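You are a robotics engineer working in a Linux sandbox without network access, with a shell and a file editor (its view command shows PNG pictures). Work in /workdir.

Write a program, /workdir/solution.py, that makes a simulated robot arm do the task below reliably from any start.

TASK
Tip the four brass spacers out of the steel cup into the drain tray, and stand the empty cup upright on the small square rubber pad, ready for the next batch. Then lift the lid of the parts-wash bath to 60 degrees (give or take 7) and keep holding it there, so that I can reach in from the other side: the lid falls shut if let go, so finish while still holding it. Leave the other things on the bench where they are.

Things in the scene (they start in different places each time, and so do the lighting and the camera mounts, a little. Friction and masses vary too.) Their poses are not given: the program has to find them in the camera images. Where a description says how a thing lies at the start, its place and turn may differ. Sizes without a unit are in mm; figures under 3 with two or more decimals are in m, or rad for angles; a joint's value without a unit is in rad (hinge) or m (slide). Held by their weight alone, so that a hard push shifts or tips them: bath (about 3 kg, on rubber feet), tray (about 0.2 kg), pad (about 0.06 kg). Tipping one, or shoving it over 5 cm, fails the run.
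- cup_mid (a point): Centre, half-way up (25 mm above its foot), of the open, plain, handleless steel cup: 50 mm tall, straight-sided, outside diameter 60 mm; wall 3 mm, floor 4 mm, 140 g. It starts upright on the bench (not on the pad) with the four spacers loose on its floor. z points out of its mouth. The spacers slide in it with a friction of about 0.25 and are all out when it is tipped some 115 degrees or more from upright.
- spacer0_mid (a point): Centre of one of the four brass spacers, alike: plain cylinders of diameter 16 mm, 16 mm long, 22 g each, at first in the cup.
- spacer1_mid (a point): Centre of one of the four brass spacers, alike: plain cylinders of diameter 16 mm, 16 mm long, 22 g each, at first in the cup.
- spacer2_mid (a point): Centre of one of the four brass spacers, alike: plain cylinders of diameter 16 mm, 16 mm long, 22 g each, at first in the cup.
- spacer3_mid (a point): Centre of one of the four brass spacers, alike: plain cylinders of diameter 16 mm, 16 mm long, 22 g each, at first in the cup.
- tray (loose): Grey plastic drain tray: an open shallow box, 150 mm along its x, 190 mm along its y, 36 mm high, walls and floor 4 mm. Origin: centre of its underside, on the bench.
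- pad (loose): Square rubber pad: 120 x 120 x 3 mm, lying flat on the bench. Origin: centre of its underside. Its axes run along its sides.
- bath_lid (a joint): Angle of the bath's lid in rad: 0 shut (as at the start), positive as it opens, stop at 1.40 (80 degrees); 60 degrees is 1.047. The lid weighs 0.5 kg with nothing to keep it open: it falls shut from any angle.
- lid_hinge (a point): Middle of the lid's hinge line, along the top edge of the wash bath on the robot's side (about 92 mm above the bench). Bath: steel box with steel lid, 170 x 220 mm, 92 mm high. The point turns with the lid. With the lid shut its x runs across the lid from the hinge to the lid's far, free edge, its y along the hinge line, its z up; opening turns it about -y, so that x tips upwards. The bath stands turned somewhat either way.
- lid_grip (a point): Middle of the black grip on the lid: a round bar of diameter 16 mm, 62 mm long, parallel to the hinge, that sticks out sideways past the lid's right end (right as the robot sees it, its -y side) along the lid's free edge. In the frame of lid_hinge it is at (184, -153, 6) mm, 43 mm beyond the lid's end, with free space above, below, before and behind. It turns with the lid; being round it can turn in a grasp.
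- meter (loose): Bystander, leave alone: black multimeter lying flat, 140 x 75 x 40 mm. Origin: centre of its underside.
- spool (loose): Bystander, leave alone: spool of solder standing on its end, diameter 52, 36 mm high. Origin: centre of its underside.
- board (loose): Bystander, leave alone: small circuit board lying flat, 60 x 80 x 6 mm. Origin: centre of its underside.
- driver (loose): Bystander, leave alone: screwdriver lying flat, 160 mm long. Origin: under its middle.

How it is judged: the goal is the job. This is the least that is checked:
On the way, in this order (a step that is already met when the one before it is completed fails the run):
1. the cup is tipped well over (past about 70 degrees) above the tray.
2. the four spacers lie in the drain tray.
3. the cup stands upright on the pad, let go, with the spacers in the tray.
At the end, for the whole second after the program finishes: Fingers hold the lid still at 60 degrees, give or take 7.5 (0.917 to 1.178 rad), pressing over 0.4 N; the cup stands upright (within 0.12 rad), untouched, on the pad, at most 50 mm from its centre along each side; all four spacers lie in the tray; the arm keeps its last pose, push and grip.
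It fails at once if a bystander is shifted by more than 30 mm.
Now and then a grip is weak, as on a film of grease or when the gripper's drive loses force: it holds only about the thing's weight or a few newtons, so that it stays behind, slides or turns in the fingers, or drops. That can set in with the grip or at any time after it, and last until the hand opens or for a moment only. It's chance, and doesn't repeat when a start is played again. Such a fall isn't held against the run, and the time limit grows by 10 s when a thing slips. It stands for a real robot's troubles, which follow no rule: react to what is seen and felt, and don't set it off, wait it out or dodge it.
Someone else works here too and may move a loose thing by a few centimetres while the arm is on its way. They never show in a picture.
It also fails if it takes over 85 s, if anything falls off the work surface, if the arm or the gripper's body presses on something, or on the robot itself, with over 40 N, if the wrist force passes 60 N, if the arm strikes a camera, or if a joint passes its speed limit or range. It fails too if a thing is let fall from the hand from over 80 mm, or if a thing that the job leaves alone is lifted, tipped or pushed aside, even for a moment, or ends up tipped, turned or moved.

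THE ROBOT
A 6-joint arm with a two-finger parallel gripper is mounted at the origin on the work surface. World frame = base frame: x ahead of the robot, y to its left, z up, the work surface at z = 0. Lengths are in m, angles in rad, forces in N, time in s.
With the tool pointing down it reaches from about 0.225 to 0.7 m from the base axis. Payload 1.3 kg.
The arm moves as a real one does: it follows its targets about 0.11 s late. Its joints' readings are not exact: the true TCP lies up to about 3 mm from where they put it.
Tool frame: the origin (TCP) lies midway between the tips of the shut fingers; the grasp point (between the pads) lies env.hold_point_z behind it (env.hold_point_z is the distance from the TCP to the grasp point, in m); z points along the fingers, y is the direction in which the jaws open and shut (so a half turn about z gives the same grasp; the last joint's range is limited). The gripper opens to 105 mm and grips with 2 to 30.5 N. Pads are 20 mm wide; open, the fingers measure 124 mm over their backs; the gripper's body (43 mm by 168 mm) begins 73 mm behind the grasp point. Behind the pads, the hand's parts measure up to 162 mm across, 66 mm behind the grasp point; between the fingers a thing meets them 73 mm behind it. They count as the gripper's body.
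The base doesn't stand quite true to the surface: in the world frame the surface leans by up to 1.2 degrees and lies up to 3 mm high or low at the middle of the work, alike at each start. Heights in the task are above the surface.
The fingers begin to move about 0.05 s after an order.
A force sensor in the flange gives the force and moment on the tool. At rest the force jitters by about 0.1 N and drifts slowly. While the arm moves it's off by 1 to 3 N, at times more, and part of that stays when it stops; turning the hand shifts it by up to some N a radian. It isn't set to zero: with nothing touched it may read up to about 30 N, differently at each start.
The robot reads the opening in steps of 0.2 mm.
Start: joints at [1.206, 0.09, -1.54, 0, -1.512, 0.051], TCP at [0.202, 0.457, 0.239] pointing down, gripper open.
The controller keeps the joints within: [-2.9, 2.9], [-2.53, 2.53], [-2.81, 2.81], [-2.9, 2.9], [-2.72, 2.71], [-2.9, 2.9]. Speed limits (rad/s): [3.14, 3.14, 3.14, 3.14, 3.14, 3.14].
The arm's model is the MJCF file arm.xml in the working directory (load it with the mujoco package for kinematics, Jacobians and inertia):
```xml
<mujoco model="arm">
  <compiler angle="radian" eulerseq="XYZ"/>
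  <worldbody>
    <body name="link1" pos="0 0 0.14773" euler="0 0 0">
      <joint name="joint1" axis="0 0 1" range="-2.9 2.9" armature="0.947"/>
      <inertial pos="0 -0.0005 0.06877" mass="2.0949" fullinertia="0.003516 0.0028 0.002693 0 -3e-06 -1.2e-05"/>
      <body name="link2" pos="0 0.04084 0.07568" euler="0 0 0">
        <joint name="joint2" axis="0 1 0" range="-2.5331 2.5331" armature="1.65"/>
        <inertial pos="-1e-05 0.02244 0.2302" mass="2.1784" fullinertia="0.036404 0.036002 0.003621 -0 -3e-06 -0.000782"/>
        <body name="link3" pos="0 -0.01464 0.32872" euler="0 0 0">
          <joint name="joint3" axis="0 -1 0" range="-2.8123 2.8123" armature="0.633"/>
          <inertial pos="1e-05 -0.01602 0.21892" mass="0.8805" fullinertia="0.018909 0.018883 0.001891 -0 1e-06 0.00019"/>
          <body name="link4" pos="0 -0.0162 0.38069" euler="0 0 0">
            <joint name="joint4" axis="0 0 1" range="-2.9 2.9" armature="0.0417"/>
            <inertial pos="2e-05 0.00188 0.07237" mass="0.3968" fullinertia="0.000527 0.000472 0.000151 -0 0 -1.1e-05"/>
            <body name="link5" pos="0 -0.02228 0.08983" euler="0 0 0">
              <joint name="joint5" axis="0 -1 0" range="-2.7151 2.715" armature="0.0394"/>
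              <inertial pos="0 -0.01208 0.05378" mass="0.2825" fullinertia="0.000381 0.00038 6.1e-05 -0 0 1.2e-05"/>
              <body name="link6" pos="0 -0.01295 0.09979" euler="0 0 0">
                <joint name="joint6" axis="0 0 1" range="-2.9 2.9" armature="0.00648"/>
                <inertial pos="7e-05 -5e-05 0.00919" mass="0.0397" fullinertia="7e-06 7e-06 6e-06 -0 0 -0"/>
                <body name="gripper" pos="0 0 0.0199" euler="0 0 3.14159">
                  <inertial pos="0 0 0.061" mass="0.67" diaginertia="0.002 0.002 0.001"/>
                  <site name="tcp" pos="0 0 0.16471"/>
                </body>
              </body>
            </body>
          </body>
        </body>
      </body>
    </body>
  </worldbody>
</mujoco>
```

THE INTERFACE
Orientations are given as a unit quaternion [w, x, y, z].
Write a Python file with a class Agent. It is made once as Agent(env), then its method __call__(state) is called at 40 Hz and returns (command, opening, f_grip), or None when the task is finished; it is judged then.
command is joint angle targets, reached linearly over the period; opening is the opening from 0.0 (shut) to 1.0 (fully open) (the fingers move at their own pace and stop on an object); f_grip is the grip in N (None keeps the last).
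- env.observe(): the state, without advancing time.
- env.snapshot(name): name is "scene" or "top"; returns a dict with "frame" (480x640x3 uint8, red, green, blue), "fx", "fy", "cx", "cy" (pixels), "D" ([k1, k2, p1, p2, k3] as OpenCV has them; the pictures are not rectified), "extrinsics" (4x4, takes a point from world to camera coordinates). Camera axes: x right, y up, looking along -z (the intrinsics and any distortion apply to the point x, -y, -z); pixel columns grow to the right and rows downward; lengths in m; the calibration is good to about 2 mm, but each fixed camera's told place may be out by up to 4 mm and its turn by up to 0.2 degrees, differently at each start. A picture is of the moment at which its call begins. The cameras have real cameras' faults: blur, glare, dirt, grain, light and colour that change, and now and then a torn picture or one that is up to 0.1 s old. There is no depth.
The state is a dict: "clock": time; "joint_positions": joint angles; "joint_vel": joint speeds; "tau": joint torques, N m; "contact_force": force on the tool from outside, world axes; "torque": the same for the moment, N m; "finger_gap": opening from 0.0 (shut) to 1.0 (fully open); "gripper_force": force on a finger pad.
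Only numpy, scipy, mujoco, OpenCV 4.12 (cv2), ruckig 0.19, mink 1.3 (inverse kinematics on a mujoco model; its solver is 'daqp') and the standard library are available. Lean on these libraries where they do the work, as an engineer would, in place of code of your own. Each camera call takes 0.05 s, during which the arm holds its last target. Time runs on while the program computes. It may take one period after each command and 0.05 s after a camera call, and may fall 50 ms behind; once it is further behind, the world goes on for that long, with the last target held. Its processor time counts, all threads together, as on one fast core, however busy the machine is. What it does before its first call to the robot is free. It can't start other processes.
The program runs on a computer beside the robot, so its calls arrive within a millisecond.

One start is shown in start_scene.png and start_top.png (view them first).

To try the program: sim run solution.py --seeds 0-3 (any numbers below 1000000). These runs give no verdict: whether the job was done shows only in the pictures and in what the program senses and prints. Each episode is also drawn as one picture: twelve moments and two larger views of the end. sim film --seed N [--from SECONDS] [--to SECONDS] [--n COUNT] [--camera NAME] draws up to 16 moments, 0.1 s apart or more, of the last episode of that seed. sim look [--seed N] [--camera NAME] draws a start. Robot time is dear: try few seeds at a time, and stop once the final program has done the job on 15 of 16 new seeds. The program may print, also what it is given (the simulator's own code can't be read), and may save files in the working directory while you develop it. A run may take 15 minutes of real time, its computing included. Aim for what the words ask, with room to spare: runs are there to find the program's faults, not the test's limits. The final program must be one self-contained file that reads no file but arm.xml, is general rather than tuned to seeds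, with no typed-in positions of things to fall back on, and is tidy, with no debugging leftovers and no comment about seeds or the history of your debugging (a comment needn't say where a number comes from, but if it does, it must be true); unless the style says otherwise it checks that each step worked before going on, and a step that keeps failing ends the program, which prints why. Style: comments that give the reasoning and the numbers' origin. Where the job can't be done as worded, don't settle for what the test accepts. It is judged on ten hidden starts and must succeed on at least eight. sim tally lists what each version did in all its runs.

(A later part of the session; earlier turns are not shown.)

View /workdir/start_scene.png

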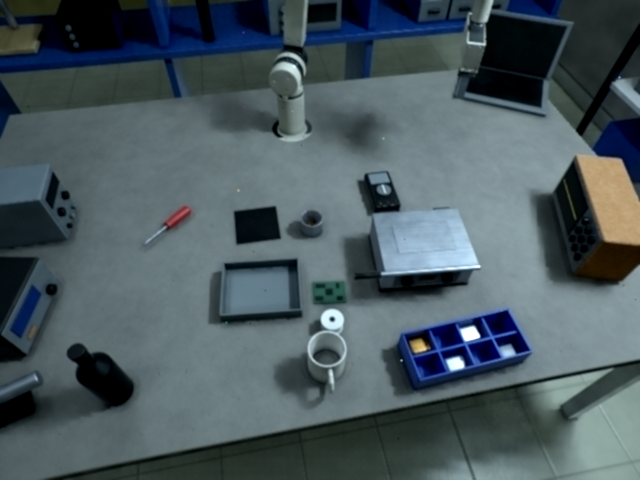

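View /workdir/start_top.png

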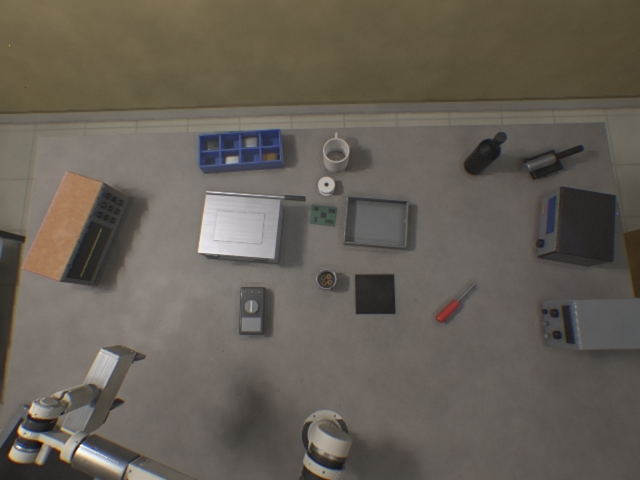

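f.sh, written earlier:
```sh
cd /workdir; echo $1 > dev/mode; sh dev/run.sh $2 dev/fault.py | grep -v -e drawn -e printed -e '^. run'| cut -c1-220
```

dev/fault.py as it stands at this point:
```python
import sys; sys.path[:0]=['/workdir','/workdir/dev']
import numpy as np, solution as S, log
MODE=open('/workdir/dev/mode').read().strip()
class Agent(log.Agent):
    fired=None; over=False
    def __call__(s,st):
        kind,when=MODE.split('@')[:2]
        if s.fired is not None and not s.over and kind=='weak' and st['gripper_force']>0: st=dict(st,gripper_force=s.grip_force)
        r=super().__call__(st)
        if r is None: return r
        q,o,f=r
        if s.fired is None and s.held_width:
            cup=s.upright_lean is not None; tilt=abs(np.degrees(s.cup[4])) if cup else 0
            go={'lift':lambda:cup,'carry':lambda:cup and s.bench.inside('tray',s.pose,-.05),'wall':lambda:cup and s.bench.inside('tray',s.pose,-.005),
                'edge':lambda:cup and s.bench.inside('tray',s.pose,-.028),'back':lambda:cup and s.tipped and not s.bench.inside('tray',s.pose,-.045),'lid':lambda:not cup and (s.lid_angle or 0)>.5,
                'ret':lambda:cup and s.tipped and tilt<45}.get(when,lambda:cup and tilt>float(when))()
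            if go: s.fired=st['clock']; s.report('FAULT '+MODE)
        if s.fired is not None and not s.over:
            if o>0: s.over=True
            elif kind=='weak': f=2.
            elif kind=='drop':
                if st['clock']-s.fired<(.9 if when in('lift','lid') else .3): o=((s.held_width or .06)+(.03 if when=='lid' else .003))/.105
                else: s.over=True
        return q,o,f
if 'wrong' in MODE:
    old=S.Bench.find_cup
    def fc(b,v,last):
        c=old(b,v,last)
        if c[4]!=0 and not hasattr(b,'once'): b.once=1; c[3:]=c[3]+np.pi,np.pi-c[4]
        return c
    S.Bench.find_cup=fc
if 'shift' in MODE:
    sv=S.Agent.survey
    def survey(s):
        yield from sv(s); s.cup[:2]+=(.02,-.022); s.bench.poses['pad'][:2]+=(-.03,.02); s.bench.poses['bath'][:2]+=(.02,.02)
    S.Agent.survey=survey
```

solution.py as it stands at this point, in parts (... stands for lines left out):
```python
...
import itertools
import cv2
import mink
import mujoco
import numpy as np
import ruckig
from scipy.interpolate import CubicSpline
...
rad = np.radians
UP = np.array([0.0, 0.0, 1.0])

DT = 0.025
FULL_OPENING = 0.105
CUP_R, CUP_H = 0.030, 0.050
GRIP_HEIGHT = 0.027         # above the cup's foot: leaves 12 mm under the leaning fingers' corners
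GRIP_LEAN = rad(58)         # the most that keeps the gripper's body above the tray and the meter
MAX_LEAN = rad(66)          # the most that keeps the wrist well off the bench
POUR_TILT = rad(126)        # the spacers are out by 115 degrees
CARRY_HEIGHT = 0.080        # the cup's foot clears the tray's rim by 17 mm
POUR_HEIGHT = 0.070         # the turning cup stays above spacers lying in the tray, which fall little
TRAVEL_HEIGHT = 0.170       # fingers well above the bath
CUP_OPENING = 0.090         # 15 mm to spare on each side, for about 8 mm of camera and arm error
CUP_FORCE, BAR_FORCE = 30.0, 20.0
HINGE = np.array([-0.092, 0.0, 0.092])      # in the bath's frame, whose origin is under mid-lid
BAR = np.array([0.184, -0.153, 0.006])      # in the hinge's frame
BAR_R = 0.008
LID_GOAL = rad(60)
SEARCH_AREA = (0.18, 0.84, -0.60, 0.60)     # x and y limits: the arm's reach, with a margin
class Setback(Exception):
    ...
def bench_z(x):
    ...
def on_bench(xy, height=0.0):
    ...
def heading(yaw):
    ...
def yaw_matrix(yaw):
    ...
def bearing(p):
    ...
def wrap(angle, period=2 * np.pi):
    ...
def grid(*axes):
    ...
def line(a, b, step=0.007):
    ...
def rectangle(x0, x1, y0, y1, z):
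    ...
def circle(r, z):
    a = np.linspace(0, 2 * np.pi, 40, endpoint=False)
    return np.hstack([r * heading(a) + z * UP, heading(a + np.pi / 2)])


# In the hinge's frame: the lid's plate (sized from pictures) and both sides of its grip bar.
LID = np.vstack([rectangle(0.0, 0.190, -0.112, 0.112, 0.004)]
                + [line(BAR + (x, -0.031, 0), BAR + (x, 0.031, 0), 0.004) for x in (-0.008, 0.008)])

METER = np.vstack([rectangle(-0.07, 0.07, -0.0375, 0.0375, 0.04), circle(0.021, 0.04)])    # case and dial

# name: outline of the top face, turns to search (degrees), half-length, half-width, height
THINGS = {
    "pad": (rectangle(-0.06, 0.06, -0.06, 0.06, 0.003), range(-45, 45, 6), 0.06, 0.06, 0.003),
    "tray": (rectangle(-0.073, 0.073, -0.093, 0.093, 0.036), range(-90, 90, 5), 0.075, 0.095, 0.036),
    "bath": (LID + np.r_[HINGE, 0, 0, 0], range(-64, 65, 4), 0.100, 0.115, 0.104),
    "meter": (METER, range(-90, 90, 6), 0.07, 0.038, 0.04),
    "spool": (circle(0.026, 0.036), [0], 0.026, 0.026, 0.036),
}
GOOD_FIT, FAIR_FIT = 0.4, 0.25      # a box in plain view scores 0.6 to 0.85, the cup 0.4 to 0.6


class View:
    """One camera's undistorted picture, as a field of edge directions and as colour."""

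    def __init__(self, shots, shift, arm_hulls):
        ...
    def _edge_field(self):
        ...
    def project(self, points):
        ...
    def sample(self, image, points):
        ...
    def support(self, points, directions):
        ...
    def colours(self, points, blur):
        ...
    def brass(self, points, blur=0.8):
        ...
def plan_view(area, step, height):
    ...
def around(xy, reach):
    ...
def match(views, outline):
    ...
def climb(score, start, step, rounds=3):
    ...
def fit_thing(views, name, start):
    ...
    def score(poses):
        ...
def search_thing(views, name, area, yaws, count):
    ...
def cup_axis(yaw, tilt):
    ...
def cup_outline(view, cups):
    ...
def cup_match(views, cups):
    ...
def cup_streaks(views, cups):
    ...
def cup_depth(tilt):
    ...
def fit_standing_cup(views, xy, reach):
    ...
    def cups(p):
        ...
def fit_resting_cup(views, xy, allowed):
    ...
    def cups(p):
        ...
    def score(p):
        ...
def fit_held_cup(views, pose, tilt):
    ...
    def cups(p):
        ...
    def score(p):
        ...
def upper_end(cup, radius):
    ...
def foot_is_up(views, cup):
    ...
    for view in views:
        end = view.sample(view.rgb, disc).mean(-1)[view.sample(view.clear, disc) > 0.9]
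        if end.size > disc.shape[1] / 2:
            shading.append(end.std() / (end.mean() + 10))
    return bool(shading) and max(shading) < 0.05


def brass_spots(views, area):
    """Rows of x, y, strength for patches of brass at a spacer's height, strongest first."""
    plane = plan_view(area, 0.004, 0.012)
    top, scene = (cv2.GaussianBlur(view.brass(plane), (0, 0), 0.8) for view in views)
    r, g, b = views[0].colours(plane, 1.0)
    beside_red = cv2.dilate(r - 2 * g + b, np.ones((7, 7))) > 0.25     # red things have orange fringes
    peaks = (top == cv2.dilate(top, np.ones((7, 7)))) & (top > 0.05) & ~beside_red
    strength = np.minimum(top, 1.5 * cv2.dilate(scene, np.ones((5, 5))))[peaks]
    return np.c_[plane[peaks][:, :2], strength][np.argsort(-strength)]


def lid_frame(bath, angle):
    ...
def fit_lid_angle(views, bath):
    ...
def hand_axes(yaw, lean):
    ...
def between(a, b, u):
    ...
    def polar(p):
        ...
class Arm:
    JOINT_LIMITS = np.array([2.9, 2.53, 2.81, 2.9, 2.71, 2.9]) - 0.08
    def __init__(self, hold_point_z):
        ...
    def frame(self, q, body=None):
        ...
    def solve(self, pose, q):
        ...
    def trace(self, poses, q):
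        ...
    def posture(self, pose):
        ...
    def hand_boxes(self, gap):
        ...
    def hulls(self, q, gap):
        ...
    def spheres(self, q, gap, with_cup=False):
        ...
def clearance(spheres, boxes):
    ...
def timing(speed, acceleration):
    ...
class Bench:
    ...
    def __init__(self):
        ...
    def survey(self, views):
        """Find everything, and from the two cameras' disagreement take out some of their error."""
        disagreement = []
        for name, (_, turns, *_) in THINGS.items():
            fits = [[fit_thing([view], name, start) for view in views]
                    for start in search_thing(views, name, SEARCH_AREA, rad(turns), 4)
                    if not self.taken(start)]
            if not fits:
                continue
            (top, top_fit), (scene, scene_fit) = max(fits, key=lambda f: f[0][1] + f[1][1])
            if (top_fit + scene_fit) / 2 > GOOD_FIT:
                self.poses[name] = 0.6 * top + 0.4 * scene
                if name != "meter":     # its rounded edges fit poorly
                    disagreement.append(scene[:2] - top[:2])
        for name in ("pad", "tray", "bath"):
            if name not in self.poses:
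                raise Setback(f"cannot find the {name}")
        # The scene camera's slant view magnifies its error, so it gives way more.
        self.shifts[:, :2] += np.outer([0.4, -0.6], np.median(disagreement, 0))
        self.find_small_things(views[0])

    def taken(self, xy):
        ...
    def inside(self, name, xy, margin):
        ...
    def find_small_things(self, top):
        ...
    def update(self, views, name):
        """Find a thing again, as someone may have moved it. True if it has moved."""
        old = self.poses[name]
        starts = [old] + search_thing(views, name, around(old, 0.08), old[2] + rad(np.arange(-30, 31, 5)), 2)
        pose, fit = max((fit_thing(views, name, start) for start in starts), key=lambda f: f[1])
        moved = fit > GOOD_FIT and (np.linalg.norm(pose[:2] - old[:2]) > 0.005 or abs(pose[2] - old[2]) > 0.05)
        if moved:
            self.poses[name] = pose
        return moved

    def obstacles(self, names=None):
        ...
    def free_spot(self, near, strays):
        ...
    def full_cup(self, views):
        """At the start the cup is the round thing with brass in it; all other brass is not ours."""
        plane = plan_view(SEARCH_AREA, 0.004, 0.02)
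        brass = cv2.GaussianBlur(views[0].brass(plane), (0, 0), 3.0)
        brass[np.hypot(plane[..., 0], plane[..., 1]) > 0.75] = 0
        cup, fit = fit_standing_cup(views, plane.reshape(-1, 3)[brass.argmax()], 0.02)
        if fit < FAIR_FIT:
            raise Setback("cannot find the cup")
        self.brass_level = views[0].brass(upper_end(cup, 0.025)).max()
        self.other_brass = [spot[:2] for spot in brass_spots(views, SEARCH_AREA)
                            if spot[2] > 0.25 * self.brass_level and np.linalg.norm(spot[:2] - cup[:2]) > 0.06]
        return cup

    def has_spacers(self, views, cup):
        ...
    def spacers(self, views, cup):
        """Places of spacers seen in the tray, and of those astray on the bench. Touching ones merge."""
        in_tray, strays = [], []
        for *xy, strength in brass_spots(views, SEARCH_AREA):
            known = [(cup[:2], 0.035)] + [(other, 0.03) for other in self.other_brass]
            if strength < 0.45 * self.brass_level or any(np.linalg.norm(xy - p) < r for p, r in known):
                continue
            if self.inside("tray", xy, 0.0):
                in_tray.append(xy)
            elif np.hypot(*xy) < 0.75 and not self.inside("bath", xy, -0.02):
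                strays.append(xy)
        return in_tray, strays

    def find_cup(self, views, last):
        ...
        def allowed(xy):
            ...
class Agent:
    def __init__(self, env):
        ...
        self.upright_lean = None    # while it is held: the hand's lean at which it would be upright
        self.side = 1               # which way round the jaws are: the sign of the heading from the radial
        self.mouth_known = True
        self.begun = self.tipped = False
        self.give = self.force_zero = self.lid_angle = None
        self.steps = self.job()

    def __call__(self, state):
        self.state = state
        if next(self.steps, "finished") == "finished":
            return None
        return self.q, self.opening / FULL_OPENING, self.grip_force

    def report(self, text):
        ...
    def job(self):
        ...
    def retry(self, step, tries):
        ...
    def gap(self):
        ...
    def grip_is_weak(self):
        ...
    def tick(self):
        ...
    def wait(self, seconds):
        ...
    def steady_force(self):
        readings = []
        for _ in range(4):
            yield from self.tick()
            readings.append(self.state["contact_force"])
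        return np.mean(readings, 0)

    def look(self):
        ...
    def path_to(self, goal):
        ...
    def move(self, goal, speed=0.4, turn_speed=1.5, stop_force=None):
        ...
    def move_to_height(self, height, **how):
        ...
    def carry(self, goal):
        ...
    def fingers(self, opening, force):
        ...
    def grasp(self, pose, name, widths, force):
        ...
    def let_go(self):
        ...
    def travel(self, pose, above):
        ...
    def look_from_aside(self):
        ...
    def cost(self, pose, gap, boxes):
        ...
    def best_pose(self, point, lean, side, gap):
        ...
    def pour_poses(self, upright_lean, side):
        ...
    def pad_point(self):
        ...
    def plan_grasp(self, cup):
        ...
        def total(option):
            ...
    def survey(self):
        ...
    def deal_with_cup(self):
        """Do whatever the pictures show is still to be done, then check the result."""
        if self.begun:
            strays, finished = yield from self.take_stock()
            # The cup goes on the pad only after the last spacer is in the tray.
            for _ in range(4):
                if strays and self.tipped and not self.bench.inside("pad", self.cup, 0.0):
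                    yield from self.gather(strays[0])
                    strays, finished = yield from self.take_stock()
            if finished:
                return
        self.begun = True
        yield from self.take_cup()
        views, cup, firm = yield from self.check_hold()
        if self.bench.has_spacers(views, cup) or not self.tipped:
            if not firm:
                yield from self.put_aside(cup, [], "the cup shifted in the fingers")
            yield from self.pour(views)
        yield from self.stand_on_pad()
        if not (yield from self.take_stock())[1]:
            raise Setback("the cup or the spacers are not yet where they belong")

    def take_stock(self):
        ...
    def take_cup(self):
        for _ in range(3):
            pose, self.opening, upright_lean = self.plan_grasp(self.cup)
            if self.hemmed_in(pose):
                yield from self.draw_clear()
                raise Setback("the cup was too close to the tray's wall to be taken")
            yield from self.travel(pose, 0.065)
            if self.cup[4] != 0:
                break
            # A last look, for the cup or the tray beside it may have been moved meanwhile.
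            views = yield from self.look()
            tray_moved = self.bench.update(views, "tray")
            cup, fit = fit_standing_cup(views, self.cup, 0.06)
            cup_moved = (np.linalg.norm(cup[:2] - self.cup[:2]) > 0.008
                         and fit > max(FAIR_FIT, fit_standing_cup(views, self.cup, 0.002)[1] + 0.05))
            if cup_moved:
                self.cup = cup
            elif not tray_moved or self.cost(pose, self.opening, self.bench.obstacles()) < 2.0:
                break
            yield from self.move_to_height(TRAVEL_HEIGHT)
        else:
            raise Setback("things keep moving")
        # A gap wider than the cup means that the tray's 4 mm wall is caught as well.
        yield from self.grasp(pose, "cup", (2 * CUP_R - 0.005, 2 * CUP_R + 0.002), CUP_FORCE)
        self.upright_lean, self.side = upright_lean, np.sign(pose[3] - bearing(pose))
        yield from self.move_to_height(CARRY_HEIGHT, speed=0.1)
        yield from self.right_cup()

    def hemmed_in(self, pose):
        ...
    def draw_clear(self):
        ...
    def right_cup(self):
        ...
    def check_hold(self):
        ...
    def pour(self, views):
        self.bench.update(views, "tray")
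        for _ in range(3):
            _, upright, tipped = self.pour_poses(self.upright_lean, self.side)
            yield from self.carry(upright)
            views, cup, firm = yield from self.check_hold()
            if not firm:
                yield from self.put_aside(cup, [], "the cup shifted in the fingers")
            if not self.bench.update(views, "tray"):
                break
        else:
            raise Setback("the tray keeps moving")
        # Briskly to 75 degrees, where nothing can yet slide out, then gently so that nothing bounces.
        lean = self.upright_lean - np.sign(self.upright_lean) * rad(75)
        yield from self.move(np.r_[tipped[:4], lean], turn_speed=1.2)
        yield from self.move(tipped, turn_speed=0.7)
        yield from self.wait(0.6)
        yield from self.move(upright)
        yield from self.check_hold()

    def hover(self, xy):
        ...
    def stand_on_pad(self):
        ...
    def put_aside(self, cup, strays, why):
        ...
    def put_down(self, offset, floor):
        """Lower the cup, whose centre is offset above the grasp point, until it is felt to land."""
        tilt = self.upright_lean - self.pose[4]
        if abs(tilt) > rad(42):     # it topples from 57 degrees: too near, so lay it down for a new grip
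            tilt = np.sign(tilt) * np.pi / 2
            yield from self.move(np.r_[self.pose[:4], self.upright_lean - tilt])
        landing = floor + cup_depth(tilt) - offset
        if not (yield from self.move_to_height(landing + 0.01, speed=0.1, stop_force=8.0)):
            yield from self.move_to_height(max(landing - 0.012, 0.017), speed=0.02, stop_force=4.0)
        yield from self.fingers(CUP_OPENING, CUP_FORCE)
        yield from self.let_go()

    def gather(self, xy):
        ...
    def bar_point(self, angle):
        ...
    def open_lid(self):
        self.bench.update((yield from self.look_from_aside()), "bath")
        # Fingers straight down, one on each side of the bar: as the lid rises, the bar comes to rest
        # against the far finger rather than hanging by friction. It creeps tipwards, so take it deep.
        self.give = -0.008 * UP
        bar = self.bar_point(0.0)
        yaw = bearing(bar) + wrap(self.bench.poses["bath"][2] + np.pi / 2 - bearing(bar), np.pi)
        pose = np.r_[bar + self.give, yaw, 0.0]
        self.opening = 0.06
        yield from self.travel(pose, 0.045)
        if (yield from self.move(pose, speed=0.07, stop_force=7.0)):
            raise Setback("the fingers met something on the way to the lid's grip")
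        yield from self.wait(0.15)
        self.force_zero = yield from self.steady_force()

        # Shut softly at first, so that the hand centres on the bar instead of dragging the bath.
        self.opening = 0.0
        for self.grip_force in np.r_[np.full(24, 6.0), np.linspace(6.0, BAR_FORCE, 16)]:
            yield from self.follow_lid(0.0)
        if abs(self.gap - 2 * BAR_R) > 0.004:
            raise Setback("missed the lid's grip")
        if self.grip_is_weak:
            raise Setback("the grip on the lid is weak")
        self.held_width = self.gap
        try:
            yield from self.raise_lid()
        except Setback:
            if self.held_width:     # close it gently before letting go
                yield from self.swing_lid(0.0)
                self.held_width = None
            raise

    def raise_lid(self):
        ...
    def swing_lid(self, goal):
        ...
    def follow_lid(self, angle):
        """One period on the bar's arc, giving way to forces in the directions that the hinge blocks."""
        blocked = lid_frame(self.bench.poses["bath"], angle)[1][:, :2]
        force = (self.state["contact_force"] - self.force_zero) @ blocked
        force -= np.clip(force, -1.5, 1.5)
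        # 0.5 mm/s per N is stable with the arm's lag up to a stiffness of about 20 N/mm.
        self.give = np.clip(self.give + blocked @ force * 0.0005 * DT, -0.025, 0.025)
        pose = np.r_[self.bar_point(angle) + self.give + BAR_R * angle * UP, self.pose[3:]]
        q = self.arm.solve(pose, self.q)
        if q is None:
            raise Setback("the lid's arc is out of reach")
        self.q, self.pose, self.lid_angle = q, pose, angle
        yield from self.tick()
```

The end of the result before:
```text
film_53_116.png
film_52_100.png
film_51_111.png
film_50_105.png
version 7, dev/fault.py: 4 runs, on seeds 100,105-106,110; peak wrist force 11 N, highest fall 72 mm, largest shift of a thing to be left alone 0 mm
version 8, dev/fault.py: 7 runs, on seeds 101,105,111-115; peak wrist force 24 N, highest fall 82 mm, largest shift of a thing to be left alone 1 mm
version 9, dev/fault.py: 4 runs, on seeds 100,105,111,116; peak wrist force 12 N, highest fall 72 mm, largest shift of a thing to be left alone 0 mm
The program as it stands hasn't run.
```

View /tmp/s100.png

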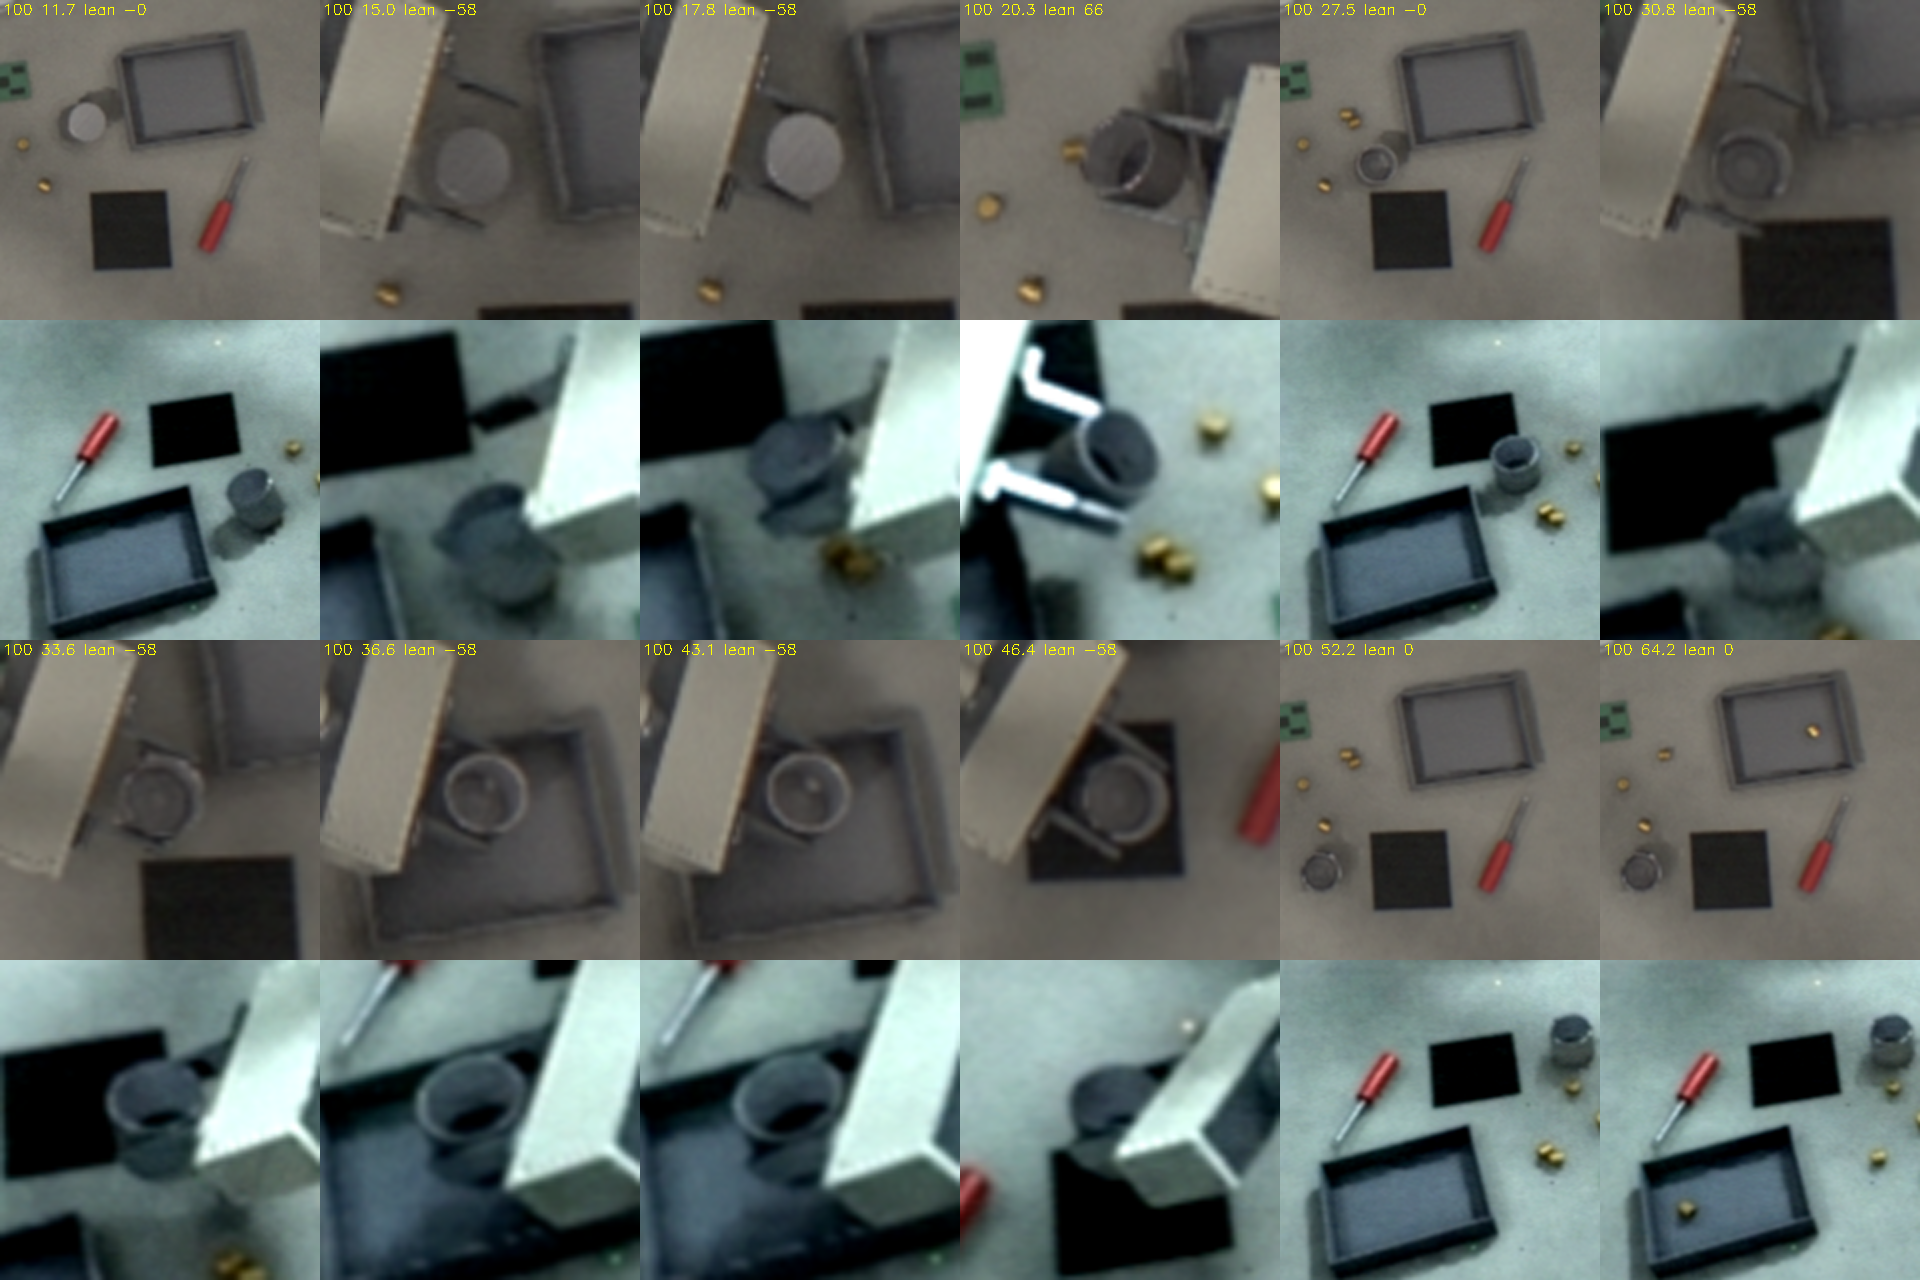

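```bash
cd /workdir; python - <<'E'
s=open('solution.py').read()
def rep(a,b):
    global s
    assert s.count(a)==1,a
    s=s.replace(a,b)
rep('''            for _ in range(4):
                if strays and self.tipped and not self.bench.inside("pad", self.cup, 0.0):
                    yield from self.gather(strays[0])
''','''            for _ in range(3):
                if strays and self.tipped and not self.bench.inside("pad", self.cup, 0.0):
                    for stray in strays:
                        yield from self.gather(stray)
''')
rep('''        yield from self.move_to_height(CARRY_HEIGHT, speed=0.1)
''','''        # A fallen cup is righted low down, as spacers may come out of it.
        yield from self.move_to_height(CARRY_HEIGHT if self.cup[4] == 0 else POUR_HEIGHT, speed=0.1)
''')
rep("        disagreement = []\n","        self.poses, disagreement = {}, []\n")
rep("old[:2]) > 0.005 or","old[:2]) > 0.008 or")
rep('''        if not (yield from self.move_to_height(landing + 0.01, speed=0.1, stop_force=8.0)):
            yield from self.move_to_height(max(landing - 0.012, 0.017), speed=0.02, stop_force=4.0)
''','''        yield from self.move_to_height(landing + 0.01, speed=0.1, stop_force=8.0)
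        yield from self.move_to_height(max(landing - 0.012, 0.017), speed=0.02, stop_force=4.0)
''')
rep("# the most that keeps the gripper's body above the tray and the meter","# the gripper's body then stays 44 mm up, above the tray and the meter")
rep("# the most that keeps the wrist well off the bench","# any further and the wrist's motor comes near the bench")
rep("# a box in plain view scores 0.6 to 0.85, the cup 0.4 to 0.6","# in plain view pad, tray and lid score 0.6 to 0.85, the cup 0.4 to 0.6")
rep("def brass_spots(views, area):","def brass_spots(views):")
rep("plane = plan_view(area, 0.004, 0.012)","plane = plan_view(SEARCH_AREA, 0.004, 0.012)")
s=s.replace("brass_spots(views, SEARCH_AREA)","brass_spots(views)")
rep("for x in (-0.008, 0.008)])","for x in (-BAR_R, BAR_R)])")
rep('''        for self.grip_force in np.r_[np.full(24, 6.0), np.linspace(6.0, BAR_FORCE, 16)]:
''','''        for force in np.r_[np.full(24, 6.0), np.linspace(6.0, BAR_FORCE, 16)]:
            self.grip_force = float(force)
''')
rep("        pose = np.r_[self.bar_point(angle) + self.give + BAR_R","        # The turning bar tends to roll down the pads, so the hand rises by as much.\n        pose = np.r_[self.bar_point(angle) + self.give + BAR_R")
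rep('''        return yaw''' if False else '''    def __call__(self, state):
        self.state = state''','''    def __call__(self, state):
        self.state = state''')
open('solution.py','w').write(s)
s=open('dev/fault.py').read()
s=s.replace("elif kind=='weak': f=2.","elif kind=='weak': f=float((MODE.split('@')+[2])[2])")
open('dev/fault.py','w').write(s)
E
sh dev/f.sh weak@lift@3.5 117; sh dev/f.sh weak@15@5 118; sed -n '/^class Agent/,$p' solution.py
```

```text
seed 117: ran (58.22 s, 1.27 s of it while the program computed)
  peaks (forces smoothed over 0.04 s; joint_speed as a share of its limit): {'wrist_N': 9.57, 'joint_speed': 0.63}; upsets: ['tray was moved 29 mm at 9.0 s']
      5.8 s  FAULT weak@lift@3.5
     19.5 s  lost the grip; trying again
     47.2 s  the spacers are in the tray and the empty cup stands on the pad
     56.5 s  the lid is seen at 60.5 degrees
     56.9 s  done: holding the lid open
seed 118: ran (66.48 s, 1.12 s of it while the program computed)
  peaks (forces smoothed over 0.04 s; joint_speed as a share of its limit): {'wrist_N': 9.85, 'joint_speed': 0.63}; upsets: ['tray was moved 15 mm at 3.0 s']
     12.9 s  FAULT weak@15@5
     28.2 s  the cup or the spacers are not yet where they belong; trying again
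     55.5 s  the spacers are in the tray and the empty cup stands on the pad
     64.8 s  the lid is seen at 60.0 degrees
     65.2 s  done: holding the lid open
class Agent:
    def __init__(self, env):
        self.env = env
        self.arm = Arm(env.hold_point_z)
        self.bench = Bench()
        self.state = self.q = self.pose = None
        self.opening, self.grip_force = FULL_OPENING, CUP_FORCE
        self.held_width = None      # the finger gap while something is held
        self.cup = None             # its last known pose
        self.upright_lean = None    # while it is held: the hand's lean at which it would be upright
        self.side = 1               # which way round the jaws are: the sign of the heading from the radial
        self.mouth_known = True
        self.begun = self.tipped = False
        self.give = self.force_zero = self.lid_angle = None
        self.steps = self.job()

    def __call__(self, state):
        self.state = state
        if next(self.steps, "finished") == "finished":
            return None
        return self.q, self.opening / FULL_OPENING, self.grip_force

    def report(self, text):
        print(f"{self.state['clock']:5.1f} s  {text}")

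    def job(self):
        """The whole job as a generator that yields once per control period."""
        self.q = np.array(self.state["joint_positions"])
        point, axes = self.arm.frame(self.q)
        self.pose = np.r_[point, bearing(axes[:, 0]), 0.0]
        try:
            yield from self.retry(self.survey, 3)
            yield from self.retry(self.deal_with_cup, 6)
            self.report("the spacers are in the tray and the empty cup stands on the pad")
            yield from self.retry(self.open_lid, 4)
            self.report("done: holding the lid open")
        except Setback as reason:
            self.report(f"giving up: {reason}")

    def retry(self, step, tries):
        for left in reversed(range(tries)):
            try:
                return (yield from step())
            except Setback as reason:
                if not left:
                    raise
                self.report(f"{reason}; trying again")
                yield from self.let_go()

    # ---- sensing and moving

    @property
    def gap(self):
        return self.state["finger_gap"] * FULL_OPENING

    @property
    def grip_is_weak(self):
        return self.state["gripper_force"] < 0.5 * self.grip_force

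    def tick(self):
        """Send the present targets for one period, and notice if the held thing has gone."""
        yield
        if self.upright_lean is not None:
            self.cup = np.r_[self.pose[:4], self.upright_lean - self.pose[4]]
            self.tipped |= abs(self.cup[4]) > rad(80) and self.bench.inside("tray", self.cup, 0.0)
        if self.held_width and self.gap < self.held_width - 0.008:
            if self.upright_lean is not None:
                self.mouth_known = False
            self.held_width = self.upright_lean = None
            raise Setback("lost the grip")

    def wait(self, seconds):
        for _ in range(round(seconds / DT)):
            yield from self.tick()

    def steady_force(self):
        readings = []
        for _ in range(4):
            yield from self.tick()
            readings.append(self.state["contact_force"])
        return np.mean(readings, 0)

    def look(self):
        yield from self.wait(0.15)      # the arm runs 0.11 s behind its targets
        shots = [[self.env.snapshot(name) for name in ("top", "scene")] for _ in range(3)]
        hulls = self.arm.hulls(self.q, self.gap)
        views = [View(frames, shift, hulls) for frames, shift in zip(zip(*shots), self.bench.shifts)]
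        yield from self.tick()
        return views

    def path_to(self, goal):
        length, turn = np.linalg.norm(goal[:3] - self.pose[:3]), np.linalg.norm(goal[3:] - self.pose[3:])
        knots = np.linspace(0, 1, 3 + int(length / 0.03 + turn / 0.15))
        path = self.arm.trace(between(self.pose, goal, knots), self.q)
        if path is None:
            raise Setback("a pose is out of reach")
        return CubicSpline(knots, path), length, turn

    def move(self, goal, speed=0.4, turn_speed=1.5, stop_force=None):
        """Go to a pose. With stop_force, stop and return True on meeting that much resistance."""
        start, goal = self.pose, np.array(goal, float)
        path, length, turn = self.path_to(goal)
        if length < 0.001 and turn < 0.01:
            return False
        joint_rate = np.abs(path(path.x, 1)).max()
        # Joints stay under 2 rad/s, against a limit of 3.14, and take 0.3 s or more to get there.
        rate = 1 / max(length / speed, turn / turn_speed, joint_rate / 2.0)
        acceleration = 1 / max(length / 1.0, turn / 4.0, joint_rate / 6.0)
        zero = (yield from self.steady_force()) if stop_force else None
        for u in timing(rate, acceleration):
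            self.q, self.pose = path(u), between(start, goal, [u])[0]
            yield from self.tick()
            if stop_force and np.linalg.norm(self.state["contact_force"] - zero) > stop_force:
                # The targets have run ahead of the arm: take them back to where it is.
                self.q = np.array(self.state["joint_positions"])
                self.pose[:3] = self.arm.frame(self.q)[0]
                return True
        return False

    def move_to_height(self, height, **how):
        return (yield from self.move(np.r_[on_bench(self.pose, height), self.pose[3:]], **how))

    def carry(self, goal):
        """Take the cup across low, so that a drop does little harm, unless something is in the way."""
        path, boxes = self.path_to(goal)[0], self.bench.obstacles()
        room = [clearance(self.arm.spheres(q, self.gap, with_cup=True), boxes) for q in path(path.x)]
        if min(room) < min(0.008, room[0], room[-1]):
            yield from self.move_to_height(0.155)
            yield from self.move(np.r_[on_bench(goal, 0.155), goal[3:]], speed=0.25)
        yield from self.move(goal, speed=0.25)

    def fingers(self, opening, force):
        """Work the fingers until they have stopped."""
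        self.held_width = self.upright_lean = None
        self.opening, self.grip_force = opening, force
        yield from self.wait(0.15)
        for _ in range(30):
            before = self.gap
            yield from self.wait(0.05)
            if abs(self.gap - before) < 0.0005:
                break

    def grasp(self, pose, name, widths, force):
        """Come straight down on a thing, shut the fingers, and check that they hold it."""
        if (yield from self.move(pose, speed=0.07, stop_force=7.0)):
            raise Setback(f"the fingers met something on the way to the {name}")
        yield from self.fingers(0.0, force)
        if not widths[0] < self.gap < widths[1]:
            raise Setback(f"missed the {name}")
        if self.grip_is_weak:
            raise Setback(f"the grip on the {name} is weak")
        self.held_width = self.gap

    def let_go(self):
        """Lower whatever is still held until it lands, open the fingers, and rise clear of the bench."""
        if self.held_width:
            self.held_width = None
            yield from self.move_to_height(0.02, speed=0.04, stop_force=5.0)
        if self.opening == 0 and self.gap > 0.005:
            yield from self.fingers(min(self.gap + 0.03, FULL_OPENING), self.grip_force)
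        if self.pose[2] < TRAVEL_HEIGHT - 0.02:
            yield from self.move_to_height(TRAVEL_HEIGHT)

    def travel(self, pose, above):
        """Take the empty hand across, high up, and down to just above a pose."""
        yield from self.move(np.r_[on_bench(pose, TRAVEL_HEIGHT), pose[3:]], speed=0.55)
        yield from self.move(pose + (0, 0, above, 0, 0))

    def look_from_aside(self):
        """Look with the arm over to its left, where it hides nothing of the work from either camera."""
        if bearing(self.pose) < 0.75:
            yield from self.move(np.r_[0.45 * heading(0.8) + 0.22 * UP, 0.8, 0.0], speed=0.55)
        views = yield from self.look()
        for name in ("tray", "pad"):
            self.bench.update(views, name)
        return views

    # ---- choosing how to hold the hand

    def cost(self, pose, gap, boxes):
        """Penalty for a pose: near an obstacle, stretched out, or awkward for the joints."""
        q = self.arm.posture(pose)
        if q is None:
            return np.inf
        spheres = self.arm.spheres(q, gap)
        wrist = spheres[-7:]
        room = min(clearance(spheres, boxes), (wrist[:, 2] - wrist[:, 3]).min() - 0.015)
        crowding = max(0.0, 0.025 - room) / 0.01 + max(0.0, 0.005 - room) / 0.003
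        # Tall clutter stands round the working area, so hand and wrist should stay within that.
        outreach = max(0.0, np.hypot(*wrist.T[:2]).max() - 0.67, np.hypot(*spheres.T[:2]).max() - 0.73) / 0.03
        straight_wrist = max(0.0, q[4] + 0.7) / 0.3
        near_limit = max(0.0, 0.3 - (Arm.JOINT_LIMITS - np.abs(q)).min()) / 0.2
        return crowding ** 2 + outreach ** 2 + straight_wrist ** 2 + near_limit ** 2

    def best_pose(self, point, lean, side, gap):
        """Cost and pose of the best heading at a point. The wrist leans the hand most easily across
        the line from the base, so headings near that are preferred."""
        boxes, options = self.bench.obstacles(), []
        for swing in sorted(rad(np.arange(-72, 73, 12)), key=abs):
            if options and min(options)[0] <= 0.5 * swing ** 2:
                break
            pose = np.r_[point, bearing(point) + side * np.pi / 2 + swing, lean]
            options.append((self.cost(pose, gap, boxes) + 0.5 * swing ** 2, tuple(pose)))
        cost, pose = min(options)
        return cost, np.array(pose)

    def pour_poses(self, upright_lean, side):
        """Cost, and the poses with the cup upright over the tray and tipped over it."""
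        centre = on_bench(self.bench.poses["tray"], CARRY_HEIGHT)
        way = np.sign(upright_lean)
        upright_cost, upright = self.best_pose(centre, np.clip(upright_lean, -MAX_LEAN, MAX_LEAN), side, 2 * CUP_R)
        tipped_cost, tipped = self.best_pose(on_bench(centre, POUR_HEIGHT), upright_lean - way * POUR_TILT, side, 2 * CUP_R)
        # The lip is ahead of the grasp point and the spacers run on, so stop short of the middle.
        upright[:2] = tipped[:2] = (centre - 0.02 * way * heading(tipped[3]))[:2]
        return upright_cost + tipped_cost, upright, tipped

    def pad_point(self):
        """The middle of the pad, or as near to it as leaves the cup room beside the bath and its bar."""
        pad, boxes = self.bench.poses["pad"], self.bench.obstacles()
        offsets = sorted(grid(*[[0.0, -0.02, 0.02]] * 2), key=np.linalg.norm)
        points = [pad[:2] + yaw_matrix(pad[2])[:2, :2] @ offset for offset in offsets]
        return max(points, key=lambda p: min(0.02, clearance(np.r_[on_bench(p, 0.05), CUP_R][None], boxes)))

    def plan_grasp(self, cup):
        """Pose, opening and upright lean for the way to take the cup that suits the later steps too."""
        options, boxes = [], self.bench.obstacles()
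        if cup[4] == 0:
            point = cup[:3] + (GRIP_HEIGHT - CUP_H / 2) * UP
            for side, lean in itertools.product((-1, 1), (-GRIP_LEAN, GRIP_LEAN)):
                cost, pose = self.best_pose(point, lean, side, CUP_OPENING)
                options.append((cost, pose, CUP_OPENING, lean))
        else:
            # A fallen cup fixes the heading. Fingers 75 degrees off its axis can stand it up either way.
            lean = np.clip(np.interp(cup[4], rad([60, 90]), [GRIP_LEAN, rad(75)]) - cup[4], -GRIP_LEAN, GRIP_LEAN)
            for way, opening in itertools.product((-1, 1), (FULL_OPENING, CUP_OPENING, 0.076)):
                yaw = bearing(cup) + wrap(cup[3] + (way < 0) * np.pi - bearing(cup))
                pose = np.r_[cup[:3], yaw, way * lean]
                cost = self.cost(pose, opening, boxes) + (FULL_OPENING - opening) / 0.005
                options.append((cost, pose, opening, way * (lean + cup[4])))

        def total(option):
            cost, pose, _, upright_lean = option
            side, lean = np.sign(pose[3] - bearing(pose)), np.clip(upright_lean, -MAX_LEAN, MAX_LEAN)
            at_pad = self.best_pose(on_bench(self.pad_point(), GRIP_HEIGHT), lean, side, CUP_OPENING)[0]
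            return cost + at_pad + self.pour_poses(upright_lean, side)[0]

        best = min(options, key=total)
        if not np.isfinite(best[0]):
            raise Setback("there is no way to take the cup")
        return best[1:]

    # ---- the cup

    def survey(self):
        self.bench.survey((yield from self.look()))
        self.cup = self.bench.full_cup((yield from self.look()))

    def deal_with_cup(self):
        """Do whatever the pictures show is still to be done, then check the result."""
        if self.begun:
            strays, finished = yield from self.take_stock()
            # The cup goes on the pad only after the last spacer is in the tray.
            for _ in range(3):
                if strays and self.tipped and not self.bench.inside("pad", self.cup, 0.0):
                    for stray in strays:
                        yield from self.gather(stray)
                    strays, finished = yield from self.take_stock()
            if finished:
                return
        self.begun = True
        yield from self.take_cup()
        views, cup, firm = yield from self.check_hold()
        if self.bench.has_spacers(views, cup) or not self.tipped:
            if not firm:
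                yield from self.put_aside(cup, [], "the cup shifted in the fingers")
            yield from self.pour(views)
        yield from self.stand_on_pad()
        if not (yield from self.take_stock())[1]:
            raise Setback("the cup or the spacers are not yet where they belong")

    def take_stock(self):
        """The stray spacers, and whether the work with the cup is finished."""
        views = yield from self.look_from_aside()
        self.cup = self.bench.find_cup(views, self.cup)
        in_tray, strays = self.bench.spacers(views, self.cup)
        placed = self.cup[4] == 0 and self.mouth_known and self.bench.inside("pad", self.cup, 0.018)
        emptied = self.tipped and in_tray and not strays and not self.bench.has_spacers(views, self.cup)
        return strays, placed and emptied

    def take_cup(self):
        for _ in range(3):
            pose, self.opening, upright_lean = self.plan_grasp(self.cup)
            if self.hemmed_in(pose):
                yield from self.draw_clear()
                raise Setback("the cup was too close to the tray's wall to be taken")
            yield from self.travel(pose, 0.065)
            if self.cup[4] != 0:
                break
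            # A last look, for the cup or the tray beside it may have been moved meanwhile.
            views = yield from self.look()
            tray_moved = self.bench.update(views, "tray")
            cup, fit = fit_standing_cup(views, self.cup, 0.06)
            cup_moved = (np.linalg.norm(cup[:2] - self.cup[:2]) > 0.008
                         and fit > max(FAIR_FIT, fit_standing_cup(views, self.cup, 0.002)[1] + 0.05))
            if cup_moved:
                self.cup = cup
            elif not tray_moved or self.cost(pose, self.opening, self.bench.obstacles()) < 2.0:
                break
            yield from self.move_to_height(TRAVEL_HEIGHT)
        else:
            raise Setback("things keep moving")
        # A gap wider than the cup means that the tray's 4 mm wall is caught as well.
        yield from self.grasp(pose, "cup", (2 * CUP_R - 0.005, 2 * CUP_R + 0.002), CUP_FORCE)
        self.upright_lean, self.side = upright_lean, np.sign(pose[3] - bearing(pose))
        # A fallen cup is righted low down, as spacers may come out of it.
        yield from self.move_to_height(CARRY_HEIGHT if self.cup[4] == 0 else POUR_HEIGHT, speed=0.1)
        yield from self.right_cup()

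    def hemmed_in(self, pose):
        """Whether this grasp would put a finger on, or beyond, a wall of the tray."""
        spheres = self.arm.spheres(self.arm.posture(pose), self.opening)
        return clearance(spheres, self.bench.obstacles(["tray"])) < 0.004

    def draw_clear(self):
        """Pinch the cup with the fingertips, above the tray's wall, and slide it away from the wall."""
        cup, tray = self.cup, self.bench.poses["tray"]
        inwards = tray[:2] - cup[:2]
        away = inwards if self.bench.inside("tray", cup, 0.0) else -0.035 * inwards / np.linalg.norm(inwards)
        yaw = bearing(cup) + wrap(cup[3] - bearing(cup), np.pi)
        pose = np.r_[on_bench(cup, THINGS["tray"][4] + 0.004 + self.arm.tip), yaw, 0.0]
        self.opening = FULL_OPENING
        yield from self.travel(pose, 0.035)
        yield from self.grasp(pose, "cup", (0.045, 2 * CUP_R + 0.002), 12.0)
        yield from self.move(pose + np.r_[away, 0.002, 0.0, 0.0], speed=0.06, stop_force=7.0)
        self.cup[:2] = self.pose[:2]
        yield from self.fingers(CUP_OPENING, CUP_FORCE)

    def right_cup(self):
        """Bring the held cup as near to upright as the hand can lean."""
        lean = np.clip(self.upright_lean, -MAX_LEAN, MAX_LEAN)
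        if abs(lean - self.pose[4]) > 0.01:
            yield from self.move(self.best_pose(self.pose[:3], lean, self.side, self.gap)[1])

    def check_hold(self):
        """See how the cup sits in the hand, and right it if it has turned.
        Returns the pictures, the cup's pose, and whether the grip has been firm."""
        firm = True
        for tries_left in (2, 1, 0):
            views = yield from self.look()
            tilt = self.upright_lean - self.pose[4]
            cup = fit_held_cup(views, self.pose, tilt)
            if not (self.mouth_known or self.bench.has_spacers(views, cup)) and foot_is_up(views, cup):
                cup[4] -= np.sign(self.upright_lean) * np.pi
            self.mouth_known = True
            # The fit is good to about 8 mm and 10 degrees, so only more than that counts as a slip.
            firm &= np.linalg.norm(cup[:3] - self.pose[:3]) < 0.015 and not self.grip_is_weak
            if abs(cup[4] - tilt) < rad(17) or not tries_left:
                break
            firm = False
            self.upright_lean = self.pose[4] + cup[4]
            yield from self.right_cup()
        return views, cup, firm

    def pour(self, views):
        self.bench.update(views, "tray")
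        for _ in range(3):
            _, upright, tipped = self.pour_poses(self.upright_lean, self.side)
            yield from self.carry(upright)
            views, cup, firm = yield from self.check_hold()
            if not firm:
                yield from self.put_aside(cup, [], "the cup shifted in the fingers")
            if not self.bench.update(views, "tray"):
                break
        else:
            raise Setback("the tray keeps moving")
        # Briskly to 75 degrees, where nothing can yet slide out, then gently so that nothing bounces.
        lean = self.upright_lean - np.sign(self.upright_lean) * rad(75)
        yield from self.move(np.r_[tipped[:4], lean], turn_speed=1.2)
        yield from self.move(tipped, turn_speed=0.7)
        yield from self.wait(0.6)
        yield from self.move(upright)
        yield from self.check_hold()

    def hover(self, xy):
        """Carry the cup to above a place, with the heading that suits letting go there."""
        pose = self.best_pose(on_bench(xy, GRIP_HEIGHT), self.pose[4], self.side, CUP_OPENING)[1]
        yield from self.carry(np.r_[on_bench(xy, CARRY_HEIGHT), pose[3:]])

    def stand_on_pad(self):
        yield from self.hover(self.pad_point())
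        views, cup, _ = yield from self.check_hold()
        strays = self.bench.spacers(views, cup)[1]
        if strays:
            yield from self.put_aside(cup, strays, "a spacer lies outside the tray")
        if self.bench.update(views, "pad"):
            yield from self.hover(self.pad_point())
        yield from self.put_down(cup[2] - self.pose[2], THINGS["pad"][4])

    def put_aside(self, cup, strays, why):
        """Put the cup down on bare bench, to be taken afresh by the next try."""
        offset = cup[2] - self.pose[2]
        yield from self.hover(self.bench.free_spot(self.pose, strays))
        yield from self.put_down(offset, 0.0)
        raise Setback(why)

    def put_down(self, offset, floor):
        """Lower the cup, whose centre is offset above the grasp point, until it is felt to land."""
        tilt = self.upright_lean - self.pose[4]
        if abs(tilt) > rad(42):     # it topples from 57 degrees: too near, so lay it down for a new grip
            tilt = np.sign(tilt) * np.pi / 2
            yield from self.move(np.r_[self.pose[:4], self.upright_lean - tilt])
        landing = floor + cup_depth(tilt) - offset
        yield from self.move_to_height(landing + 0.01, speed=0.1, stop_force=8.0)
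        yield from self.move_to_height(max(landing - 0.012, 0.017), speed=0.02, stop_force=4.0)
        yield from self.fingers(CUP_OPENING, CUP_FORCE)
        yield from self.let_go()

    def gather(self, xy):
        """Pick a stray spacer off the bench, fingers straight down, and put it in the tray."""
        self.report("picking up a stray spacer")
        self.opening = 0.04
        boxes = self.bench.obstacles() + [(*self.cup[[0, 1, 3]], CUP_R, CUP_R, 2 * CUP_R)]
        poses = [np.r_[on_bench(xy, self.arm.tip + 0.003), bearing(xy) + turn, 0.0] for turn in rad(range(-90, 90, 15))]
        pose = min(poses, key=lambda p: self.cost(p, self.opening, boxes))
        yield from self.travel(pose, 0.03)
        yield from self.grasp(pose, "spacer", (0.012, 0.04), BAR_FORCE)
        tray = self.bench.poses["tray"]
        places = [on_bench(tray[:2] + yaw_matrix(tray[2])[:2, :2] @ (0, y), 0.045) for y in (-0.045, 0.045)]
        place = max(places, key=lambda p: np.linalg.norm(p[:2] - self.cup[:2]))
        yield from self.move_to_height(0.125)
        yield from self.move(np.r_[on_bench(place, 0.125), tray[2], 0.0])
        yield from self.move_to_height(0.04, speed=0.1, stop_force=7.0)
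        yield from self.fingers(0.04, BAR_FORCE)
        yield from self.let_go()

    # ---- the lid

    def bar_point(self, angle):
        origin, axes = lid_frame(self.bench.poses["bath"], angle)
        return origin + axes @ BAR

    def open_lid(self):
        self.bench.update((yield from self.look_from_aside()), "bath")
        # Fingers straight down, one on each side of the bar: as the lid rises, the bar comes to rest
        # against the far finger rather than hanging by friction. It creeps tipwards, so take it deep.
        self.give = -0.008 * UP
        bar = self.bar_point(0.0)
        yaw = bearing(bar) + wrap(self.bench.poses["bath"][2] + np.pi / 2 - bearing(bar), np.pi)
        pose = np.r_[bar + self.give, yaw, 0.0]
        self.opening = 0.06
        yield from self.travel(pose, 0.045)
        if (yield from self.move(pose, speed=0.07, stop_force=7.0)):
            raise Setback("the fingers met something on the way to the lid's grip")
        yield from self.wait(0.15)
        self.force_zero = yield from self.steady_force()

        # Shut softly at first, so that the hand centres on the bar instead of dragging the bath.
        self.opening = 0.0
        for force in np.r_[np.full(24, 6.0), np.linspace(6.0, BAR_FORCE, 16)]:
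            self.grip_force = float(force)
            yield from self.follow_lid(0.0)
        if abs(self.gap - 2 * BAR_R) > 0.004:
            raise Setback("missed the lid's grip")
        if self.grip_is_weak:
            raise Setback("the grip on the lid is weak")
        self.held_width = self.gap
        try:
            yield from self.raise_lid()
        except Setback:
            if self.held_width:     # close it gently before letting go
                yield from self.swing_lid(0.0)
                self.held_width = None
            raise

    def raise_lid(self):
        yield from self.swing_lid(LID_GOAL + rad(1.5))      # under load the lid trails by about that much
        for _ in range(3):
            seen, fit = fit_lid_angle((yield from self.look()), self.bench.poses["bath"])
            self.report(f"the lid is seen at {np.degrees(seen):.1f} degrees")
            # With the bar between the pads the lid cannot be far off: a picture that says so is wrong.
            if fit < FAIR_FIT or not rad(2.5) < abs(LID_GOAL - seen) < rad(10):
                break
            yield from self.swing_lid(np.clip(self.lid_angle + LID_GOAL - seen, rad(54), rad(68)))
        yield from self.wait(0.4)
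        if self.grip_is_weak:
            raise Setback("the grip on the lid has gone weak")

    def swing_lid(self, goal):
        start = self.lid_angle
        span = max(abs(goal - start), 0.01)
        for u in timing(0.35 / span, 0.6 / span):
            yield from self.follow_lid(start + u * (goal - start))

    def follow_lid(self, angle):
        """One period on the bar's arc, giving way to forces in the directions that the hinge blocks."""
        blocked = lid_frame(self.bench.poses["bath"], angle)[1][:, :2]
        force = (self.state["contact_force"] - self.force_zero) @ blocked
        force -= np.clip(force, -1.5, 1.5)
        # 0.5 mm/s per N is stable with the arm's lag up to a stiffness of about 20 N/mm.
        self.give = np.clip(self.give + blocked @ force * 0.0005 * DT, -0.025, 0.025)
        # The turning bar tends to roll down the pads, so the hand rises by as much.
        pose = np.r_[self.bar_point(angle) + self.give + BAR_R * angle * UP, self.pose[3:]]
        q = self.arm.solve(pose, self.q)
        if q is None:
            raise Setback("the lid's arc is out of reach")
        self.q, self.pose, self.lid_angle = q, pose, angle
        yield from self.tick()
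```

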